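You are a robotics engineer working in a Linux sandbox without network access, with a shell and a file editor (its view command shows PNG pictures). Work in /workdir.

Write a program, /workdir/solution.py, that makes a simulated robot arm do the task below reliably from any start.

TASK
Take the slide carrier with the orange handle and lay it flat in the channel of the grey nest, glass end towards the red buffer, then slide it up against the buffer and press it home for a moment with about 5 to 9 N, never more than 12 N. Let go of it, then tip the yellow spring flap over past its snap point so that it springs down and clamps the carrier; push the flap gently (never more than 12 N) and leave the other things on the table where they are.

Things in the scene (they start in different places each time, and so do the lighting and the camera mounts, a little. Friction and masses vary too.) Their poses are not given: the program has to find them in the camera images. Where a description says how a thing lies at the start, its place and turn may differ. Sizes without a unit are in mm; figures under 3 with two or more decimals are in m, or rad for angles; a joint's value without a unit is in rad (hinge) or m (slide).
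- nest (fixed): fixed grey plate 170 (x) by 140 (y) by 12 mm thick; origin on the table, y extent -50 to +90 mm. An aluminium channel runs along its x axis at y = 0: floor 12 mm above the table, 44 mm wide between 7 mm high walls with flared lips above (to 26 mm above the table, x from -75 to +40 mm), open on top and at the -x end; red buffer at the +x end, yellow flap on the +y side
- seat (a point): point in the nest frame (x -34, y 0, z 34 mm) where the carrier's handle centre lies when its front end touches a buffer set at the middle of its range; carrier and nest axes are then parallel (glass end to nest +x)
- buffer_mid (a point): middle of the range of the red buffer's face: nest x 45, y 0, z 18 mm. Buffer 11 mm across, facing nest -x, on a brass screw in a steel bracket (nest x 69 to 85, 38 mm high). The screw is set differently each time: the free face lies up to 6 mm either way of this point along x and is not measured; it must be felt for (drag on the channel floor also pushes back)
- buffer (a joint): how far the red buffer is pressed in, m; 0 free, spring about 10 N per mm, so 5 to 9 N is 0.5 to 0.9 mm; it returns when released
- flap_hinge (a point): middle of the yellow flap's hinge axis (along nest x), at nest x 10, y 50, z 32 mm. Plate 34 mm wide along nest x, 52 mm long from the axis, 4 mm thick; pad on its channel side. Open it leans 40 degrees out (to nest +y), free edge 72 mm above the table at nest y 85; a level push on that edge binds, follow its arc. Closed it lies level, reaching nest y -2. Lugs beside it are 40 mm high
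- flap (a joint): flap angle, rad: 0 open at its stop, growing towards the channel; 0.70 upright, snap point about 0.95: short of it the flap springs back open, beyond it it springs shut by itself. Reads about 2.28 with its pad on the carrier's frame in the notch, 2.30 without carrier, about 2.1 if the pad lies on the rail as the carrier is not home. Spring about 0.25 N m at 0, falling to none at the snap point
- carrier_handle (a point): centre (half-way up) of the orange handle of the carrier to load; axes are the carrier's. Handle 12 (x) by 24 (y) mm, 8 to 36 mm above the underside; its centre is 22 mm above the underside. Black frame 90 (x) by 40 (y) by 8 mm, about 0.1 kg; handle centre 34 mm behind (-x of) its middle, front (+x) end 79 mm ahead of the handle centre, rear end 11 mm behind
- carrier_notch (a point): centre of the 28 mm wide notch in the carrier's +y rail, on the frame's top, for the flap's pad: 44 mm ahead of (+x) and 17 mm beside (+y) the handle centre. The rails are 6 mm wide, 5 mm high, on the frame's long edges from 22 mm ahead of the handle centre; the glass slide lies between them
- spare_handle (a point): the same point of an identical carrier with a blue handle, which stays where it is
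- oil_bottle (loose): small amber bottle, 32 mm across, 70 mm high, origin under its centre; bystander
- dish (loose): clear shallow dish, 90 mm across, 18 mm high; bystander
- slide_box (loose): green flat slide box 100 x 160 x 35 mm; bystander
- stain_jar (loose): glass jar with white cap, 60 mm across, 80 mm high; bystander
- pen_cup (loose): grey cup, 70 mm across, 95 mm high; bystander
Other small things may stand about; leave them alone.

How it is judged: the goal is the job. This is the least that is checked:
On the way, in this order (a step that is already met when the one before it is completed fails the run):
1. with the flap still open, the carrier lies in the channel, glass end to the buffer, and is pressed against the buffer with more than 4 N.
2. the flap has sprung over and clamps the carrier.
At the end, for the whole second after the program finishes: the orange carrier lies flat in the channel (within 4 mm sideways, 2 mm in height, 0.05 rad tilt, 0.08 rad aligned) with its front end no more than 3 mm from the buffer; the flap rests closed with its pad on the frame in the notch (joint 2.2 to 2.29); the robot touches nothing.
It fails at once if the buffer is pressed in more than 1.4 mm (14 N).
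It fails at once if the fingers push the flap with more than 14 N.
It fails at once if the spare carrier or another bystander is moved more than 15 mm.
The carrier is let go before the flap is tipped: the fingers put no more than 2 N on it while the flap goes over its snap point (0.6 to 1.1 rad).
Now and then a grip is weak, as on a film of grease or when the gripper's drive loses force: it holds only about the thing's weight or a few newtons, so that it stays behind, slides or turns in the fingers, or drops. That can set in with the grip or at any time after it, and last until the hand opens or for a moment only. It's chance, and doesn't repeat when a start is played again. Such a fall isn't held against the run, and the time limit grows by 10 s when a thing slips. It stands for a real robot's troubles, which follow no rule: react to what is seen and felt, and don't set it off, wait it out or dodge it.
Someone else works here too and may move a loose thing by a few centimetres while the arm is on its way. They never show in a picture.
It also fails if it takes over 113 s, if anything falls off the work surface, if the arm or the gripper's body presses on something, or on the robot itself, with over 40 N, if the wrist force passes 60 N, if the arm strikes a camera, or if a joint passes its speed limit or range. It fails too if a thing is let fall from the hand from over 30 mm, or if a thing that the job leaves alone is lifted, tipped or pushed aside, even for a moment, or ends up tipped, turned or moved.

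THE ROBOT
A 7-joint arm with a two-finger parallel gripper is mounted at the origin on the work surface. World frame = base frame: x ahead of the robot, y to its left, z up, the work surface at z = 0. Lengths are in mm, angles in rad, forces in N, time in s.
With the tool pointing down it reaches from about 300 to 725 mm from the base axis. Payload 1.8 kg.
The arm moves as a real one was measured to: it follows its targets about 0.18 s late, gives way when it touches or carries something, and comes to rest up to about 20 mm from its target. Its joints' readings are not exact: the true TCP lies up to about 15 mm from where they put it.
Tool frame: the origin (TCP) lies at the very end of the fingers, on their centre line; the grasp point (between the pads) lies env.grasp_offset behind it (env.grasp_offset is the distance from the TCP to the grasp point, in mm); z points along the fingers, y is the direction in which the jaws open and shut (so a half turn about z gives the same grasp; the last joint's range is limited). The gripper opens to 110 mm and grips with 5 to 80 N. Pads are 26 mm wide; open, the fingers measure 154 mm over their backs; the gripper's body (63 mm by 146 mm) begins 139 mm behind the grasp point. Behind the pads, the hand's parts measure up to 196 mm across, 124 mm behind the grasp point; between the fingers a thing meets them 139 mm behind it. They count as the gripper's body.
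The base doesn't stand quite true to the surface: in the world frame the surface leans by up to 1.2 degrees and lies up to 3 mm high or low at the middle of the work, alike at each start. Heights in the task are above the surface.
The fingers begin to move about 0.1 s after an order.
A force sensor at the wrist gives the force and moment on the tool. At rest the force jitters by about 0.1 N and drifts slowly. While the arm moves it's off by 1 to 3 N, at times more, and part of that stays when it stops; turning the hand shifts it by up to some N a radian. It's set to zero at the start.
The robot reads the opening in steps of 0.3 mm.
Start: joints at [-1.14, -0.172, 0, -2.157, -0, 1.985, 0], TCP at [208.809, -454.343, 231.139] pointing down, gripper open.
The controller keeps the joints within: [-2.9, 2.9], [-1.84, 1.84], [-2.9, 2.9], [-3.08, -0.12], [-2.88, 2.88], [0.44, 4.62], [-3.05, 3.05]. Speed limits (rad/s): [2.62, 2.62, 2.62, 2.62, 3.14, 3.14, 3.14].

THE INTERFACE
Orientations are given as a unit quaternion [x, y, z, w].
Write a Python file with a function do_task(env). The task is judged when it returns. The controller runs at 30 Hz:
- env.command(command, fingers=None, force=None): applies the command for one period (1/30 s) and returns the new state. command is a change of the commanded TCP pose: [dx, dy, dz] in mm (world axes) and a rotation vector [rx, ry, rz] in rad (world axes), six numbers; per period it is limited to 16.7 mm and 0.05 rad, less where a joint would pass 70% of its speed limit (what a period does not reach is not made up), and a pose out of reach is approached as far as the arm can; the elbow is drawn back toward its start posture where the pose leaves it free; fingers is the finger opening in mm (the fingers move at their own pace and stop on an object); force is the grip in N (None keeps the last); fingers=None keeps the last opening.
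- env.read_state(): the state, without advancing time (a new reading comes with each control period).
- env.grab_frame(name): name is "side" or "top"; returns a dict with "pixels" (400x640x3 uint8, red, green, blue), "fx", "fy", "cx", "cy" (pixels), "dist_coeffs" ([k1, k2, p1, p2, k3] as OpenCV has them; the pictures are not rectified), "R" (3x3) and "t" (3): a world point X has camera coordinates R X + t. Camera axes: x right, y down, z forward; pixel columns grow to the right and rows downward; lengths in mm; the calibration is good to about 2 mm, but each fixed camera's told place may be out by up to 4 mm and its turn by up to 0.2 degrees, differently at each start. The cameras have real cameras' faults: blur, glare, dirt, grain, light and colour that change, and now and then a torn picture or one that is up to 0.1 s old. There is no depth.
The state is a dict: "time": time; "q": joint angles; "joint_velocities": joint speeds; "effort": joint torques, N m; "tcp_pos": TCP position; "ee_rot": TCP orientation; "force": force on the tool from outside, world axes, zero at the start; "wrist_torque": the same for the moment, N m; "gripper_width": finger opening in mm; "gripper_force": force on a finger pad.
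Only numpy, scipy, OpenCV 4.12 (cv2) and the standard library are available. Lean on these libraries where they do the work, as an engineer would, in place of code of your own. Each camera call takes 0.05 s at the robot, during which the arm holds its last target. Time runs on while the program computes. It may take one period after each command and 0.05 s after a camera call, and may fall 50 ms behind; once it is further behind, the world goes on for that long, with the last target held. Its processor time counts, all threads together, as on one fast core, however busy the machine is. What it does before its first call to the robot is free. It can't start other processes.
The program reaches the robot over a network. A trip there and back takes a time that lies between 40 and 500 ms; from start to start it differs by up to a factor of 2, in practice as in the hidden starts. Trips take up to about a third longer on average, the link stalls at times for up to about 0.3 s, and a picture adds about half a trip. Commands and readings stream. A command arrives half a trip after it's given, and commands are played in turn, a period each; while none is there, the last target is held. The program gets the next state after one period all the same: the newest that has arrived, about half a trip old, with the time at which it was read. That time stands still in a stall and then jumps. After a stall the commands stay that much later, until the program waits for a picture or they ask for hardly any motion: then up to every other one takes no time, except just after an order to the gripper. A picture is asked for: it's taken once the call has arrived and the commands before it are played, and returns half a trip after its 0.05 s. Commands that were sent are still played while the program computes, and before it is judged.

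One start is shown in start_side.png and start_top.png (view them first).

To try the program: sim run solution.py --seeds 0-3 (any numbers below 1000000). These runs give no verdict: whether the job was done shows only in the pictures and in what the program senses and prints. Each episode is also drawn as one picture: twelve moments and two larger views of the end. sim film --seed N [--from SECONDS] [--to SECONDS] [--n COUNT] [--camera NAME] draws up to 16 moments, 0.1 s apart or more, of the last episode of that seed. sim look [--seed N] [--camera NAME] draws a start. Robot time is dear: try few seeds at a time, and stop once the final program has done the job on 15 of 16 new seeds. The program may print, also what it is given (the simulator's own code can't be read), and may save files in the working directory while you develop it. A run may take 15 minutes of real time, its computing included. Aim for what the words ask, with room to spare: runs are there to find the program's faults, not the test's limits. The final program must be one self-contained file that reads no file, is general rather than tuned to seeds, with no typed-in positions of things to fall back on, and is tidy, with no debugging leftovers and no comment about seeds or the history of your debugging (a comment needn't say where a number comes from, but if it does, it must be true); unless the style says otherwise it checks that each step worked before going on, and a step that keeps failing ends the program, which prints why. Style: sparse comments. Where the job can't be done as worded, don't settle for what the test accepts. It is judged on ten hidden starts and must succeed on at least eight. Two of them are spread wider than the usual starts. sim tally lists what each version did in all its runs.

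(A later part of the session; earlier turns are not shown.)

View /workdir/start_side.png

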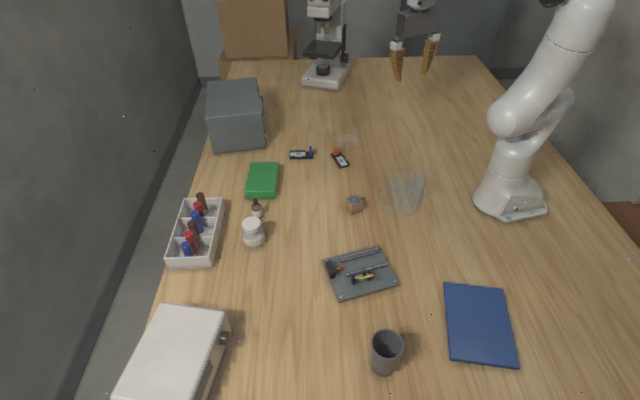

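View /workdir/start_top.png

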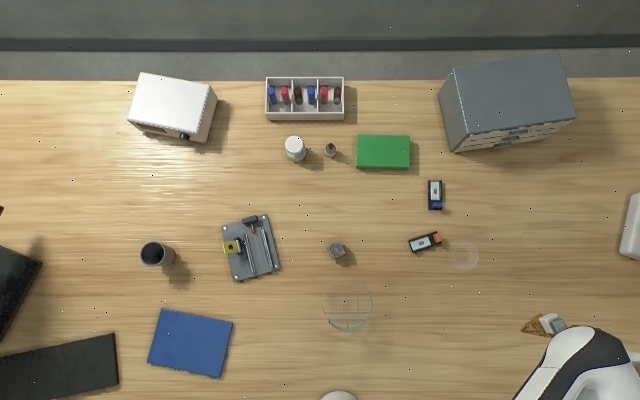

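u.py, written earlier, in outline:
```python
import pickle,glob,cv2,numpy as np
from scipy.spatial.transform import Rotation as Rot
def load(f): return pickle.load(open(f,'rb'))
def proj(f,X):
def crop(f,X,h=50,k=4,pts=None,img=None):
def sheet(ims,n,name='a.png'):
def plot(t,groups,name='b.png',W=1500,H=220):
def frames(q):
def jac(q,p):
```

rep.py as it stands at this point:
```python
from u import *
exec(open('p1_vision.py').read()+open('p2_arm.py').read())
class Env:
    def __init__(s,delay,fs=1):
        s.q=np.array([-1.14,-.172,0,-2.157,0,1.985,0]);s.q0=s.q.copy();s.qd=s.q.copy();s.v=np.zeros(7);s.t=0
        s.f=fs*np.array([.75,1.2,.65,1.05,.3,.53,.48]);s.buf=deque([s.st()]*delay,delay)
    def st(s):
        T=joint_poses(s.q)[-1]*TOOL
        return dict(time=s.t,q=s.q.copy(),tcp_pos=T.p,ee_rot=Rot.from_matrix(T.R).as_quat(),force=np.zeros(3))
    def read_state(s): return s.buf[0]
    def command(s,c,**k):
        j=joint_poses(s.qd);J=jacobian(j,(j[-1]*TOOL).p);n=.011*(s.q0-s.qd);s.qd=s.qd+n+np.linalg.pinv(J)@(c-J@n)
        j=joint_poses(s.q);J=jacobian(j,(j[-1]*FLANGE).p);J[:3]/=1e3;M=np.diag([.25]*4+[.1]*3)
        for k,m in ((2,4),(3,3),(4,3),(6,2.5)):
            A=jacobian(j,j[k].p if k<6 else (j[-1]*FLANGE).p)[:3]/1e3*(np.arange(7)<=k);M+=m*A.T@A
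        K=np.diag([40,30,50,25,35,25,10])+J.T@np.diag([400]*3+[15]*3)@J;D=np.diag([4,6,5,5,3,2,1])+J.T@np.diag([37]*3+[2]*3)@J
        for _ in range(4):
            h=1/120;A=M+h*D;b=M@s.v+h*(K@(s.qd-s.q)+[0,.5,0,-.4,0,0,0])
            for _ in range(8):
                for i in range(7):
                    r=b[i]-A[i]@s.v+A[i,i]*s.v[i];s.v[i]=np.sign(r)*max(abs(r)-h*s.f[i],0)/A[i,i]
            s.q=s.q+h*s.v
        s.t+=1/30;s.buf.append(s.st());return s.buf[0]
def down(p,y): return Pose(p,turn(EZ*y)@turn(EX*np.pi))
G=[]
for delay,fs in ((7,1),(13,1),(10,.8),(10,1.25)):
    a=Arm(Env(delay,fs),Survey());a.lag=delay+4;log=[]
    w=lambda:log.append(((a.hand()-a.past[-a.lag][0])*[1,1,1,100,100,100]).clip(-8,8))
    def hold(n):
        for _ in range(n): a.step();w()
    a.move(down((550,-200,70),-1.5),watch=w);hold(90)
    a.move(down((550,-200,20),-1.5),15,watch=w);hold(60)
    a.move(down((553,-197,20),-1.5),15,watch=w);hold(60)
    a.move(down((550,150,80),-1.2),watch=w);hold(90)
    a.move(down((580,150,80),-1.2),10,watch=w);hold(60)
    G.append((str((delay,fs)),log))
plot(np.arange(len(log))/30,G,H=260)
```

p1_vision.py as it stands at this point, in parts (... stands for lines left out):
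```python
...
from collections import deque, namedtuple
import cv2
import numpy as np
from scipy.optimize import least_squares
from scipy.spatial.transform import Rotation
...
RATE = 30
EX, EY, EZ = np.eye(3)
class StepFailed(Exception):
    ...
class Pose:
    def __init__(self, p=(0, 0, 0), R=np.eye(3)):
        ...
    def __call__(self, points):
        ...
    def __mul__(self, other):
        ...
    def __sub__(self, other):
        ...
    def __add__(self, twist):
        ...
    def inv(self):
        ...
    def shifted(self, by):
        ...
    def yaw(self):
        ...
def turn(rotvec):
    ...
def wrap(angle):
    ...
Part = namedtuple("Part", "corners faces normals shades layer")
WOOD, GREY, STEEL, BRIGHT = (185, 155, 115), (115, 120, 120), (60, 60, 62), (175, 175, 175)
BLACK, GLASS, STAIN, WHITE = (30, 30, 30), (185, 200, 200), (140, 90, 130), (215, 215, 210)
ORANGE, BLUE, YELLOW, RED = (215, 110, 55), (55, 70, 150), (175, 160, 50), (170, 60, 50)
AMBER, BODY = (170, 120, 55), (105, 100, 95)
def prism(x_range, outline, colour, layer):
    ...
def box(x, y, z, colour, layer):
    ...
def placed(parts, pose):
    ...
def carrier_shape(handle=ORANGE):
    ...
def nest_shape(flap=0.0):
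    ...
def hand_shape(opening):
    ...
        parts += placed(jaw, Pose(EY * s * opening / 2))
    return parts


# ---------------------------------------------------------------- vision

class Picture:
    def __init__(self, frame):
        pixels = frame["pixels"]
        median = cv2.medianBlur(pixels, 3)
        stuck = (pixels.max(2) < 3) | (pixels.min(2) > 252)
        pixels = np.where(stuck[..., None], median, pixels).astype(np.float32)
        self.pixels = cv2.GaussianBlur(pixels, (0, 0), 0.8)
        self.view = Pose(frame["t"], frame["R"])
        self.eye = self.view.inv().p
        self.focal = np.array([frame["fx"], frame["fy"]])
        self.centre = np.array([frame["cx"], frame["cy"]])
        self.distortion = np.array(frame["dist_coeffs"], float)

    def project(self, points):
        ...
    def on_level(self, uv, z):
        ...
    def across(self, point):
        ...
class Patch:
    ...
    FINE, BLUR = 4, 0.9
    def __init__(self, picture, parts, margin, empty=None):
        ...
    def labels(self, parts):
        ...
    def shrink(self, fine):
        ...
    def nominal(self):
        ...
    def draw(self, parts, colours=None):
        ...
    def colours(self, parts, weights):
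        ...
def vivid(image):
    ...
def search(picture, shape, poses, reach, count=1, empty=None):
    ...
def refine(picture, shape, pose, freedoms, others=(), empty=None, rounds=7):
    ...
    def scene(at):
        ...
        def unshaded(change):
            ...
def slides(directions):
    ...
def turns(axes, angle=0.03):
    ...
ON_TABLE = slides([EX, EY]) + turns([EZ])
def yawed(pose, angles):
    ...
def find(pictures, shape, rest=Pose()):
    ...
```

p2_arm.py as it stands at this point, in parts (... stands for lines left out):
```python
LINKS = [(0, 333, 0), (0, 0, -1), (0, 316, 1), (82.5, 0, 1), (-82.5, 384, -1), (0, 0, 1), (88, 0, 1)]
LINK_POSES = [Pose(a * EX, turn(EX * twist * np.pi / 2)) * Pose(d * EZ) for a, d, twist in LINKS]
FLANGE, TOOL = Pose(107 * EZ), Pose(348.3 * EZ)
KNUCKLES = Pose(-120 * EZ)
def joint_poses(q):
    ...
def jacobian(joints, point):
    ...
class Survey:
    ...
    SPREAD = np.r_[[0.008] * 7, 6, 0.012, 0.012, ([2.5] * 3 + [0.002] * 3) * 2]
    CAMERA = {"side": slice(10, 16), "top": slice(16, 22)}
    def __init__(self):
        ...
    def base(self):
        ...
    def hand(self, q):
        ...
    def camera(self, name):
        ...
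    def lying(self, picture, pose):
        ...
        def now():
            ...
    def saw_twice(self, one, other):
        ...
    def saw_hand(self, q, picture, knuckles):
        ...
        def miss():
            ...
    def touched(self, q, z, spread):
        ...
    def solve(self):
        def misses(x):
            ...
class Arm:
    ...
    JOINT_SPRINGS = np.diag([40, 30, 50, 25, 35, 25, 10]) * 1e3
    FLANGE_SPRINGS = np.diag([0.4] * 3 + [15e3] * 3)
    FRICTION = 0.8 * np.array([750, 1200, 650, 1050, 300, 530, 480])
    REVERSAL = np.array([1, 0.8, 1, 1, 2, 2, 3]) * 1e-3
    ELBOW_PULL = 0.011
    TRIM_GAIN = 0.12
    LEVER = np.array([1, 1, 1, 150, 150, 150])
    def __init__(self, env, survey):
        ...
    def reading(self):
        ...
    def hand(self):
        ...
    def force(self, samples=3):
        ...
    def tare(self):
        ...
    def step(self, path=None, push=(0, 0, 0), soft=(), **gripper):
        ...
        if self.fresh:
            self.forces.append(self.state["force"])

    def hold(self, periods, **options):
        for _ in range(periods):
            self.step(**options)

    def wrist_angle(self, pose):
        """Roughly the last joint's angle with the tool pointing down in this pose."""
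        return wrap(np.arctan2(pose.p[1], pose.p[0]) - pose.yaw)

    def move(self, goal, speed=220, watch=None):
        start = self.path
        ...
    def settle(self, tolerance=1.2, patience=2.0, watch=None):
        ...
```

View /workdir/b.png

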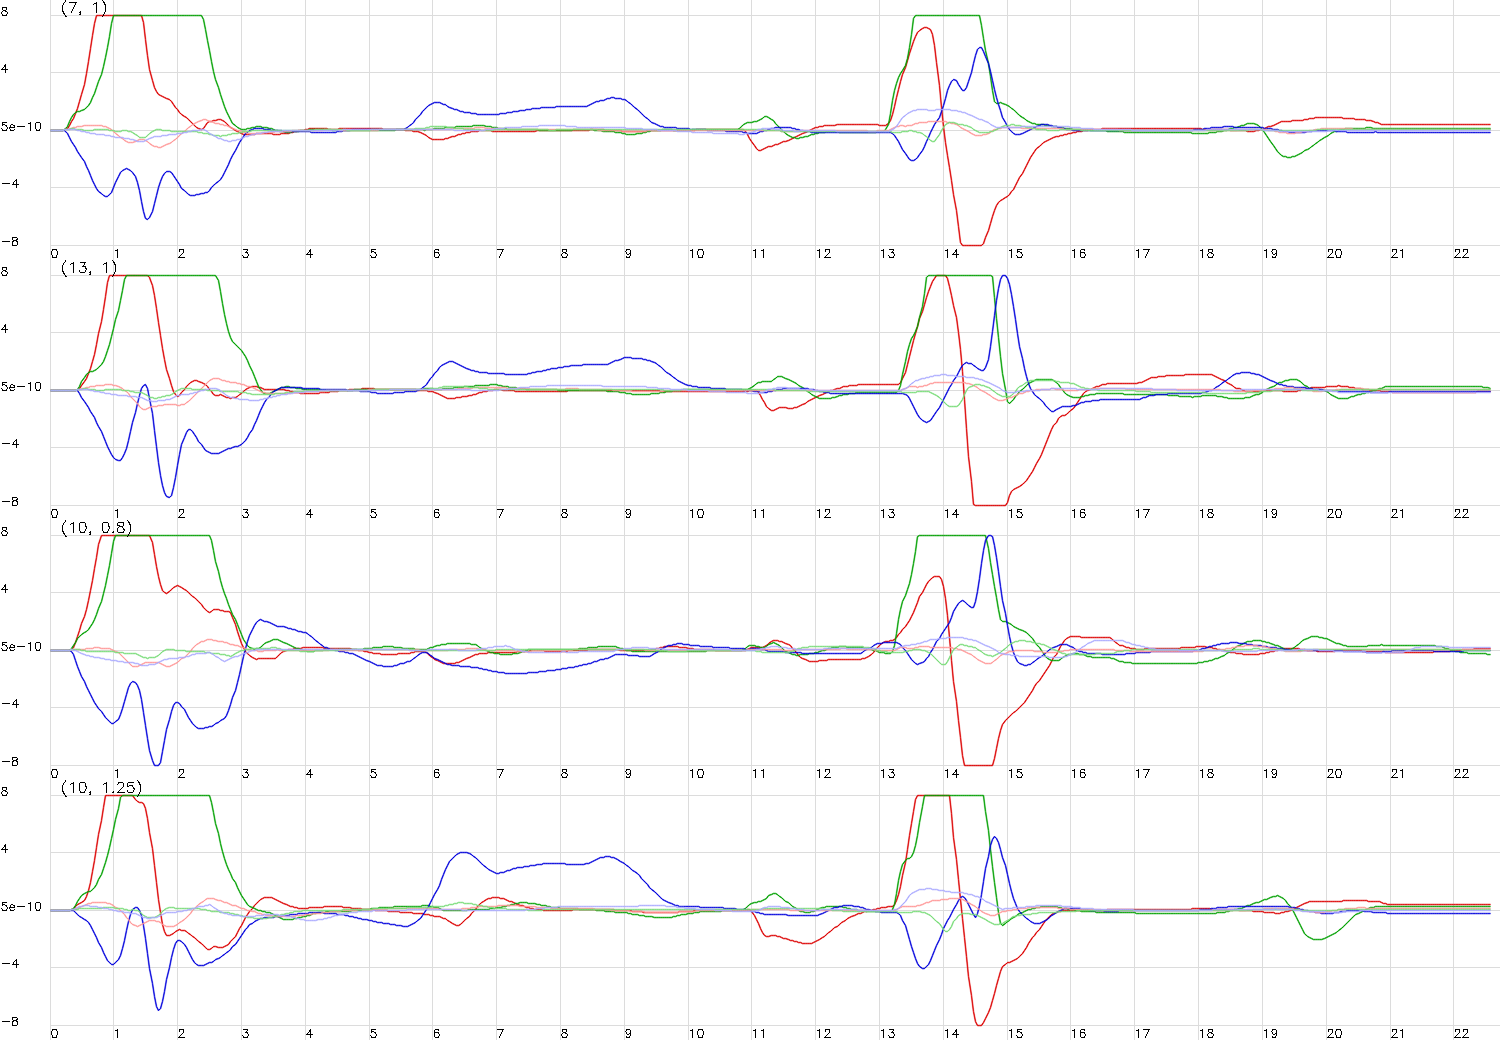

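```bash
cd /workdir; python3 - <<'E'
s=open('p1_vision.py').read()
s=s.replace("def __init__(self, frame):","def __init__(self, name, frame, camera):")
s=s.replace("""        self.view = Pose(frame["t"], frame["R"])
        self.eye = self.view.inv().p
""","""        self.name, self.view, self.eye = name, camera.inv(), camera.p
""")
open('p1_vision.py','w').write(s)
s=open('p2_arm.py').read()
s=s.replace('''    def wrist_angle''','''    def catch_up(self):
        """After a picture, every command has been played."""
        self.state = self.env.read_state()
        self.past.extend([self.past[-1]] * len(self.past))

    def wrist_angle''')
s+='''
    def feel(self, direction, distance, speed, threshold, soft=()):
        """Creep along until something pushes back. Returns whether it did."""
        for i in range(int(distance / speed * RATE) + self.lag):
            stride = speed / RATE if i * speed / RATE < distance else 0
            self.step(self.path.shifted(direction * stride), soft=[direction, *soft])
            if -self.force() @ direction > threshold:
                return True
        return False

    def relax(self, *directions):
        """Take the load off by bringing the path to where the hand was stopped."""
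        gap = self.hand().p - self.path.p
        for _ in range(3):
            self.step(self.path.shifted(sum(d * (d @ gap) for d in directions) / 3), soft=directions)
'''
open('p2_arm.py','w').write(s)
E
cat > p3_job.py <<'E'


# ---------------------------------------------------------------- the job

HANDLE_THICKNESS, HANDLE_TOP = 12, 36
GRIP_HEIGHT, GRIP_FORCE = 13, 50
PROBE_OPENING, PUSH_OPENING, CLEAR_OPENING = 8, 21, 32
FLOOR, SEAT_X, LAY_X = 12, -34, -50
CARRY_HEIGHT = 100
PRESS_FORCE, FORCE_CAP = 7.0, 10.0


def grip(side, height):
    """The hand in the carrier's frame, jaws on the handle's broad faces."""
    return Pose(EZ * height, turn(EZ * side * np.pi / 2) @ turn(EX * np.pi))


class Job:
    def __init__(self, env):
        self.env = env
        self.survey = Survey()
        self.arm = Arm(env, self.survey)
        self.home = self.arm.path
        self.side = 1

    def dbg(self, *a):
        print('%.1f' % self.arm.state['time'], *[np.round(x, 2) if isinstance(x, (np.ndarray, float)) else x for x in a])  # DBG
        self.env.notes.append((len(self.env.log), a[0]))  # DBG

    def picture(self, name):
        frame = self.env.grab_frame(name)
        self.arm.catch_up()
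        self.survey.told[name] = Pose(frame["t"], frame["R"]).inv()
        return Picture(name, frame, self.survey.camera(name))

    def hand_parts(self):
        return placed(hand_shape(self.arm.state["gripper_width"]), self.arm.hand())

    def look_round(self):
        began = self.arm.state["time"]
        pictures = [self.picture("top"), self.picture("side")]
        trip = (self.arm.state["time"] - began - 0.1) / 2.5
        self.arm.lag = int(np.clip((trip + 0.16) * RATE, 8, 24))
        self.empty = pictures[1]
        things = []
        for name, shape in (("nest", nest_shape()), ("carrier", carrier_shape())):
            hits = find(pictures, shape)
            self.dbg(name, *[np.r_[s, p.p[:2], p.yaw] for s, p in hits])
            if np.mean([score for score, _ in hits]) < 0.55:
                raise StepFailed(f"the {name} is not to be seen")
            things.append([self.survey.lying(p, pose) for p, (_, pose) in zip(pictures, hits)])
        for top, side in things:
            self.survey.saw_twice(top, side)
        self.survey.solve()
        self.nest, self.carrier = things[0][1], things[1][1]

    def sight_hand(self, picture, others=()):
        shape = placed(hand_shape(self.arm.state["gripper_width"]), KNUCKLES.inv())
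        expected = self.arm.hand() * KNUCKLES
        axes = picture.across(expected.p)
        score, rough = search(picture, shape, [expected], 9, empty=self.empty)[0]
        rough = expected.shifted(axes.T @ axes @ (rough.p - expected.p))
        _, seen = refine(picture, shape, rough, slides(axes) + turns([np.cross(*axes)], 0.012),
                         others, self.empty)
        self.dbg('hand', score, axes @ (seen.p - expected.p), 100 * np.cross(*axes) @ (seen - expected)[3:])
        if score < 0.3:
            raise StepFailed("the hand is not to be seen")
        self.survey.saw_hand(self.arm.state["q"], picture, seen)
        self.survey.solve()

    def sight_carrier(self, picture, reach):
        expected = self.carrier()
        _, rough = search(picture, carrier_shape(), yawed(expected, np.linspace(-0.6, 0.6, 7)), reach)[0]
        score, seen = refine(picture, carrier_shape(), rough, ON_TABLE, self.hand_parts())
        self.dbg('carrier', score, seen - expected)
        if score < 0.6:
            raise StepFailed("the carrier is not where it was")
        self.carrier = self.survey.lying(picture, seen)
        return np.linalg.norm(seen.p - expected.p)

    def no_bump(self):
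        if self.arm.force()[2] > 5:
            raise StepFailed("the hand met something on its way down")

    def still_held(self):
        if self.arm.state["gripper_width"] < HANDLE_THICKNESS - 4:
            raise StepFailed("the carrier slipped out of the fingers")

    def choose_side(self):
        """The way round the hand that keeps the last joint furthest from its limits."""
        carrier, nest = self.carrier(), self.nest()

        def strain(side):
            there = self.arm.wrist_angle(nest * grip(side, 0))
            here = there + wrap(self.arm.wrist_angle(carrier * grip(side, 0)) - there)
            return max(abs(here), abs(there))
        self.side = min((1, -1), key=strain)

    def pick(self):
        arm = self.arm
        self.choose_side()
        arm.step(fingers=CLEAR_OPENING, force=GRIP_FORCE)
        out_of_sight = EY * 40 * min(0, np.sin(self.carrier().yaw))
        arm.move((self.carrier() * grip(self.side, 130)).shifted(out_of_sight))
        arm.move(arm.path.shifted(-50 * EZ))
        arm.settle(3)
        picture = self.picture("side")
        self.sight_carrier(picture, 25)
        self.sight_hand(picture)

        # One camera leaves depth open; touching the top of the handle settles it.
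        arm.step(fingers=PROBE_OPENING)
        arm.move(self.carrier() * grip(self.side, HANDLE_TOP + 17))
        arm.settle(2)
        arm.tare()
        if not arm.feel(-EZ, 34, 12, 1.8):
            raise StepFailed("the handle is not under the fingers")
        q = arm.state["q"]
        self.dbg('touch', (self.carrier().inv() * arm.hand()).p)
        arm.relax(EZ)
        arm.move(arm.path.shifted(7 * EZ))
        arm.hold(8, fingers=CLEAR_OPENING)
        arm.settle(2.5)
        picture = self.picture("side")
        if self.sight_carrier(picture, 14) > 10:
            raise StepFailed("the carrier was moved")
        self.survey.touched(q, HANDLE_TOP, 0.5)
        self.sight_hand(picture)

        arm.move(self.carrier() * grip(self.side, HANDLE_TOP + 4))
        arm.settle(3)
        arm.tare()
        arm.move(self.carrier() * grip(self.side, GRIP_HEIGHT), 25, self.no_bump)
        arm.settle(watch=self.no_bump)
        hand, carrier = arm.hand(), self.carrier()
        arm.hold(arm.lag + 6, fingers=0, soft=np.eye(3))
        self.dbg('grip', hand - carrier * grip(self.side, GRIP_HEIGHT), arm.state['gripper_width'], arm.state['gripper_force'], arm.force())
        if abs(arm.state["gripper_width"] - HANDLE_THICKNESS) > 3:
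            raise StepFailed("the fingers did not close on the handle")
        offset = (carrier.inv() * hand).p
        self.held = grip(self.side, offset[2]).shifted(EY * offset[1]).inv()

    def carry(self):
        arm = self.arm
        arm.move(arm.path.shifted(EZ * CARRY_HEIGHT), 90, self.still_held)
        arm.move(self.nest() * Pose((LAY_X, 0, CARRY_HEIGHT)) * self.held.inv(), 180, self.still_held)
        arm.move(self.nest() * Pose((LAY_X, 0, 48)) * self.held.inv(), 80, self.still_held)
        arm.settle(2, watch=self.still_held)

    def lay(self):
        arm = self.arm
        picture = self.picture("side")
        expected = arm.hand() * self.held
        axes = picture.across(expected.p)
        _, rough = search(picture, carrier_shape(), [expected], 8, empty=self.empty)[0]
        rough = expected.shifted(axes.T @ axes @ (rough.p - expected.p))
        score, seen = refine(picture, carrier_shape(), rough, slides(axes) + turns([EZ]),
                             self.hand_parts(), self.empty)
        seen = picture.view * seen
        self.sight_hand(picture, placed(carrier_shape(), rough))
        seen, expected = self.survey.camera("side") * seen, arm.hand() * self.held
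        self.dbg('held', score, axes @ (seen.p - expected.p), (seen - expected)[3:] * 100)
        self.held = arm.hand().inv() * expected.shifted(axes.T @ axes @ (seen.p - expected.p))

        nest = self.nest()
        arm.tare()
        arm.move(nest * Pose((LAY_X, 0, 31)) * self.held.inv(), 40, self.still_held)
        arm.settle(watch=self.still_held)
        arm.tare()
        sideways = nest.R[:, 1]
        arm.feel(-EZ, 32, 10, 3.5, [sideways])
        self.still_held()
        at = nest.inv() * arm.hand() * self.held
        self.dbg('down', at.p, (at - Pose())[3:] * 100, arm.force())
        if abs(at.p[2] - FLOOR) > 6:
            raise StepFailed("the carrier did not reach the channel floor")
        self.survey.touched(arm.state["q"], arm.hand().p[2] - at.p[2] + FLOOR, 1.5)
        arm.relax(EZ, sideways)
        arm.hold(6, soft=[EZ, sideways])
        arm.hold(arm.lag + 3, fingers=PUSH_OPENING, soft=[EZ, sideways])
        self.survey.solve()
        self.in_channel(at.p[0])

    def in_channel(self, x):
        picture, nest = self.picture("side"), self.nest()
        expected = nest * Pose((x, 0, FLOOR))
        others = self.hand_parts() + placed(nest_shape(), nest)
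        score, seen = refine(picture, carrier_shape(), expected, ON_TABLE, others)
        at = nest.inv() * seen
        self.dbg('channel', score, at.p, at.yaw)
        self.carrier = self.survey.lying(picture, seen)
        return at

    def press(self):
        arm, nest = self.arm, self.nest()
        ahead = nest.R[:, 0]
        x = (nest.inv() * arm.hand()).p[0]
        arm.move(nest * Pose((x, 0, FLOOR)) * grip(self.side, GRIP_HEIGHT + 2))
        arm.settle()
        arm.tare()
        if not arm.feel(ahead, SEAT_X + 30 - x, 8, 2.5):
            raise StepFailed("the buffer was not met")
        self.dbg('buffer', (nest.inv() * arm.hand()).p, arm.force())
        wanted = PRESS_FORCE + 0.5
        push, steady = 0.0, 0
        for _ in range(6 * RATE):
            felt = -arm.force() @ ahead
            if arm.fresh:
                push += np.clip(wanted - felt, -6, 3) * 0.6 / arm.lag
                steady = steady + 1 if abs(felt - wanted) < 1.0 else 0
            arm.step(push=push * ahead, soft=[ahead])
            if steady > 20 or felt > FORCE_CAP:
                break
        self.dbg('pressed', (nest.inv() * arm.hand()).p, arm.force(10), push, steady)
        x = (nest.inv() * arm.hand()).p[0] - (PUSH_OPENING - HANDLE_THICKNESS) / 2
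        back = x + 2 - (nest.inv() * arm.path).p[0]
        for share in np.linspace(1, 0, 40):
            arm.step(arm.path.shifted(ahead * back / 40), push=push * share * ahead, soft=[ahead])
        arm.hold(8, soft=[ahead])
        arm.hold(8, fingers=CLEAR_OPENING)
        arm.move(arm.path.shifted(EZ * 75), 90)
        arm.settle(3)
        self.dbg('expect', x)
        self.in_channel(x)

    def tip_flap(self):
        arm, nest = self.arm, self.nest()

        def behind_edge(angle):
            lean = 0.70 - angle
            overlap = np.interp(angle, [0, 0.7], [19, 11])
            edge = (10, 50 + 52 * np.sin(lean) + 2 + 13, 32 + 52 * np.cos(lean) - overlap)
            return nest * Pose(edge) * grip(self.side, 0)

        start = behind_edge(0).shifted(nest.R @ (0, 9, -9))
        arm.step(fingers=0)
        arm.move(start.shifted(EZ * (100 - start.p[2])))
        arm.settle(4)
        arm.tare()
        arm.move(start, 50, self.no_bump)
        arm.settle(2, watch=self.no_bump)
        arm.tare()
        for share in np.linspace(0, 1, 20):
            arm.step(start + share * (behind_edge(0) - start))
        for angle in np.linspace(0, 1.3, 110):
            spring = np.interp(angle, [0, 0.15, 0.95], [0, 3.5, 0])
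            along = nest.R @ (0, -np.cos(0.70 - angle), np.sin(0.70 - angle))
            arm.step(behind_edge(angle), push=spring * along)
            if np.linalg.norm(arm.force(2)) > 9:
                raise StepFailed("the flap binds")
        arm.settle(3)
        arm.move(arm.path.shifted(EZ * 80))
        arm.settle(5)
        self.picture("side")


def do_task(env):
    job = Job(env)
    try:
        job.look_round()
        job.pick()
        job.carry()
        job.lay()
        job.press()
        job.dbg('flap')
        job.tip_flap()
    except StepFailed as failure:
        print("Stopped:", failure)
    job.dbg('errors', job.survey.errors / job.survey.SPREAD, job.arm.lag)
    env.notes.append(('end', job.survey.errors, job.nest().p, job.nest().R))  # DBG
E
cat > pl.py <<'E'
from u import *
import sys,os
exec(open('p1_vision.py').read()+open('p2_arm.py').read())
f=sys.argv[1] if sys.argv[1]!='-' else max(glob.glob('d/run*'),key=os.path.getmtime)
d=load(f);L=d['log'];_,er,p,R=d['notes'][-1];S=Survey();S.errors=er;N=Pose(p,R)
t0,t1=map(float,sys.argv[2:4]);L=[l for l in L if t0<l[2]['time']<t1];t=[l[2]['time'] for l in L]
H=[N.inv()*S.hand(l[2]['q']) for l in L];P=np.array([h.p for h in H]);F=np.array([l[2]['force'] for l in L])@R
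plot(t,[('x',P[:,0]),('y',P[:,1]),('z',P[:,2]),('rot',[[*h.R[:2,2],wrap(2*h.yaw+np.pi)/2] for h in H]),('F',F-np.median(F,0)),('grip',[[l[2]['gripper_width'],l[2]['gripper_force']] for l in L])],H=200)
sheet([crop(f,s['tcp_pos']+[0,0,20],48,4) for n,f,s,i in d['frames'][2:] if n=='side'],4)
E
cat p1_vision.py p2_arm.py p3_job.py rec.py > t.py; sim run t.py --seeds 0
```

```text
seed 0: ran (54.93 s, 2.62 s of it while the program computed)
  peaks (forces smoothed over 0.04 s; joint_speed as a share of its limit): {'wrist_N': 9.04, 'joint_speed': 0.29}
  printed:
    0.8 nest [ 7.6000e-01  5.4967e+02  2.2546e+02 -2.9000e-01] [ 9.2000e-01  5.4437e+02  2.2904e+02 -2.9000e-01]
    0.8 carrier [   0.89  500.11 -227.02   -0.52] [   0.96  498.19 -217.76   -0.55]
    7.4 carrier 0.96 [ 0.01 -0.12  0.    0.    0.   -0.  ]
    7.4 hand 0.76 [ 2.48 -7.87] 3.5
    10.9 touch [-0.06  0.62 34.85]
    12.5 carrier 0.91 [ 0.05 -0.75  0.    0.    0.    0.  ]
    12.5 hand 0.78 [ 0.52 -0.58] 0.58
    15.5 grip [ 0.91  0.11 -0.5   0.    0.   -0.  ] 9.86 49.99 [-0.62 -0.08  0.84]
    23.1 hand 0.48 [-2.76  5.11] 3.54
    23.1 held 0.89 [ 1.26 -2.28] [ 0.27 -0.56  1.5 ]
    29.5 down [-48.75  -0.97  11.97] [ 0.3  -0.37 -0.11] [-0.84 -0.32  3.7 ]
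    31.0 channel 0.87 [-49.7   -2.01  12.  ] 0.02
    36.4 buffer [-24.03  -0.17  26.75] [-2.41  0.81  0.54]
    39.5 pressed [-22.69   0.44  26.9 ] [-7.74  2.37  1.49] 3.0 21
    42.7 expect -27.19
    43.4 channel 0.9 [-30.49  -1.9   12.  ] -0.0
    43.4 flap
    53.4 errors [ 0.22  0.07  0.33 -1.47 -0.63 -1.6  -1.11  0.28 -0.59 -0.04 -0.2   0.9
      0.39 -1.08 -0.41 -1.2  -1.23  0.33  0.01  0.25  1.16  0.48] 12
    d/run_162051067.pkl t=53.4
seed 0 drawn, picture: /workdir/pics/film_6_0.png
1 run
```

```bash
cd /workdir; python3 pl.py - 21 60
```

View /workdir/b.png

View /workdir/a.png

View /workdir/pics/film_6_0.png

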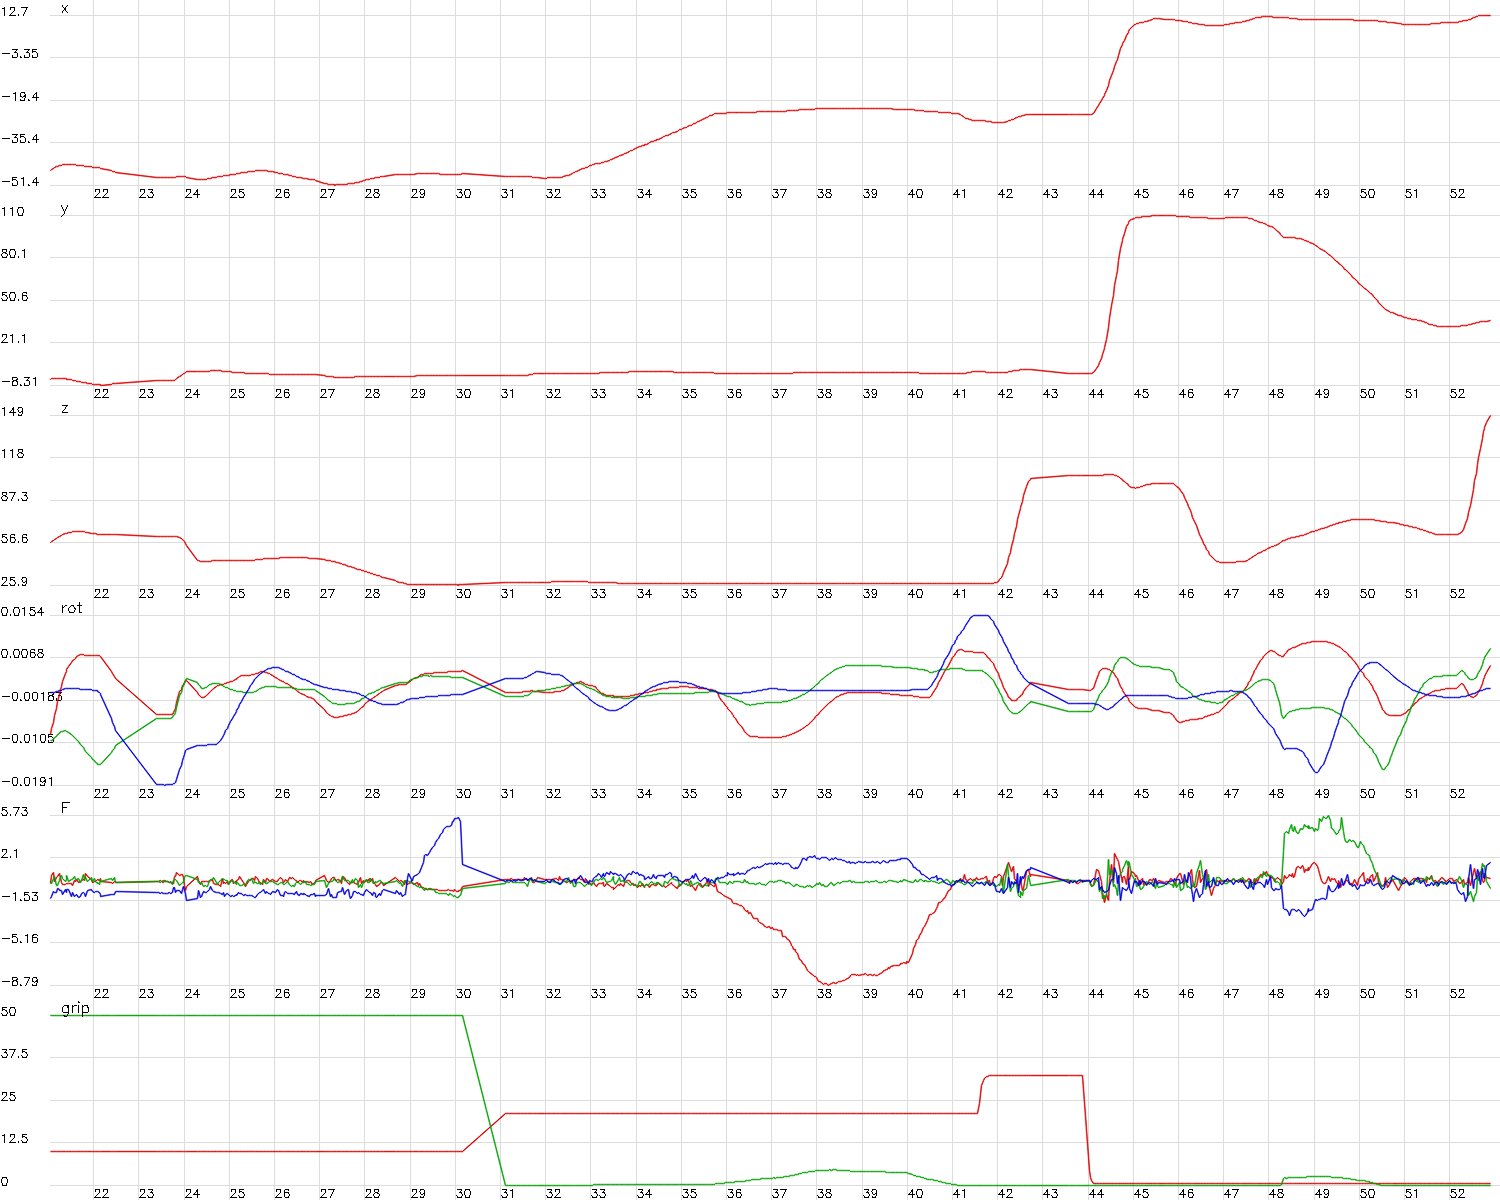

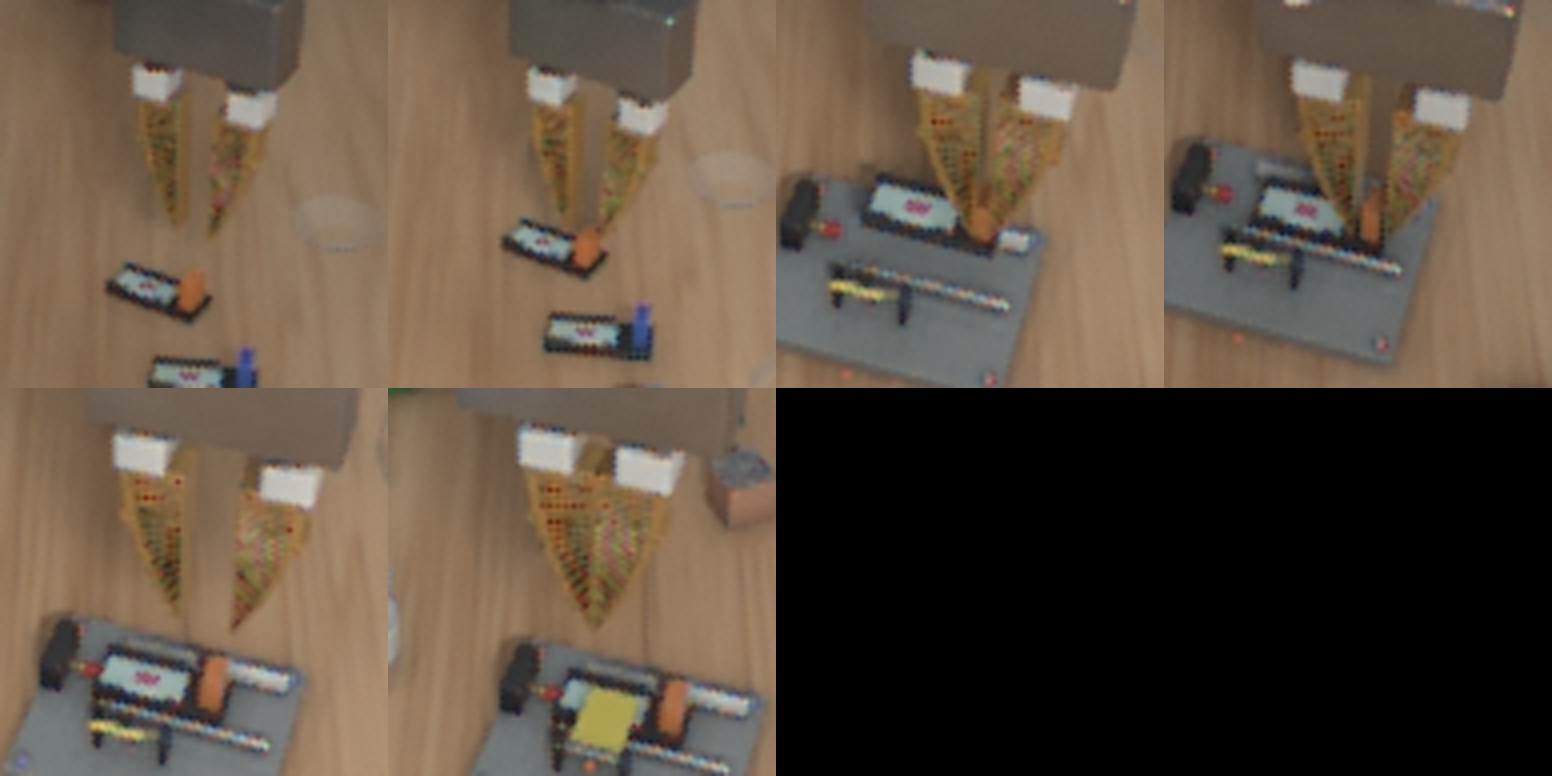

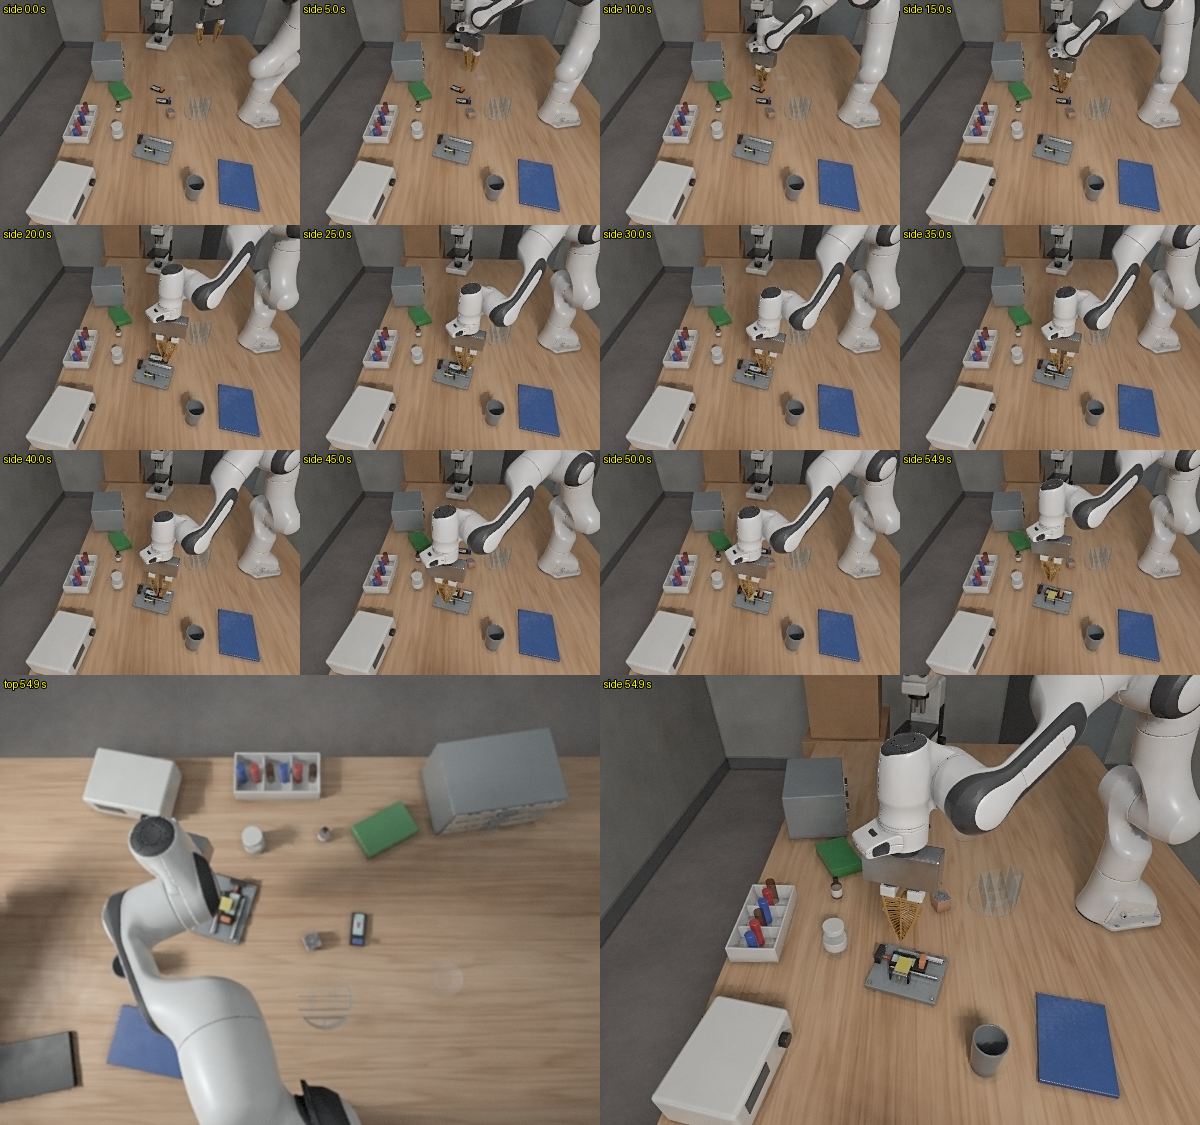

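```bash
cd /workdir; cat > hs.py <<'E'
from u import *
import sys,os
exec(open('p1_vision.py').read()+open('p2_arm.py').read())
import __main__ as V
ims=[]
for fn in sys.argv[1:]:
  d=load(fn);_,er,p,R=d['notes'][-1];S=Survey();S.errors=er;N=Pose(p,R);print(fn)
  def pic(n,f):
    S.told[n]=Pose(f['t'],f['R']).inv();return Picture(n,f,S.camera(n))
  E=pic(*[x for x in d['frames'] if x[0]=='side'][0][:2])
  for n,f,s,i in d['frames'][2:]:
    if n!='side' or i==0:continue
    P=pic(n,f);sh=placed(hand_shape(s['gripper_width']),KNUCKLES.inv());T=S.hand(s['q'])*KNUCKLES;A=P.across(T.p)
    sc,g=search(P,sh,[T],9,empty=E)[0]
    o=[]
    for st in (T.shifted(A.T@A@(g.p-T.p)),T):
        s2,h=refine(P,sh,st,slides(A)+turns([np.cross(*A)],.012),empty=E);o.append(np.r_[A@(h.p-T.p),100*np.cross(*A)@(h-T)[3:]])
    print('%.1f %.2f'%(s['time'],sc),T.p,*o);ims.append(show(V,P,placed(sh,h),empty=E))
sheet(ims[:15],3)
E
OMP_NUM_THREADS=1 python3 hs.py d/run_162051067.pkl; cat > v.py <<'E'
from u import *
d=load('d/run_162051067.pkl');L=[l for l in d['log'] if 20<l[2]['time']<42];t=[l[2]['time'] for l in L]
Q=np.array([l[2]['q'] for l in L]);E=np.array([l[2]['effort'] for l in L]);F=np.array([l[2]['force'] for l in L])@d['notes'][-1][3]
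plot(t,[('v',np.gradient(Q,axis=0)[:,:4].clip(-.001,.001)),('e',(E-np.median(E,0))[:,:4].clip(-3,3)),('v',np.gradient(Q,axis=0)[:,4:].clip(-.001,.001)),('e',(E-np.median(E,0))[:,4:].clip(-1,1)),('cmd',np.cumsum([l[0] for l in L],0)[:,3:]),('F',np.c_[np.median(F[:,0])-F[:,0],[min(9,2*l[2]['gripper_force']) for l in L]])])
E
python3 v.py
```

View /workdir/a.png

View /workdir/b.png

```text
d/run_162051067.pkl
7.4 0.81 [ 492.71 -242.58  197.63] [-0.13 -0.2   0.45] [-0.23 -0.12  0.39]
12.5 0.78 [ 494.88 -226.53  162.8 ] [ 0.26 -0.95 -0.13] [ 0.2  -0.7  -0.24]
23.1 0.46 [495.44 236.67 181.38] [-0.06  1.56  3.11] [-0.07  1.81  3.38]
31.0 0.43 [496.3  239.39 147.44] [-0.5   1.09  2.42] [-0.63  1.33  2.65]
43.4 0.50 [519.25 234.84 225.49] [ 0.65 -0.37  1.17] [0.5  0.19 1.46]
53.4 0.55 [563.11 257.1  268.91] [ 0.4  -1.38  1.02] [ 0.38 -1.07  0.99]
```

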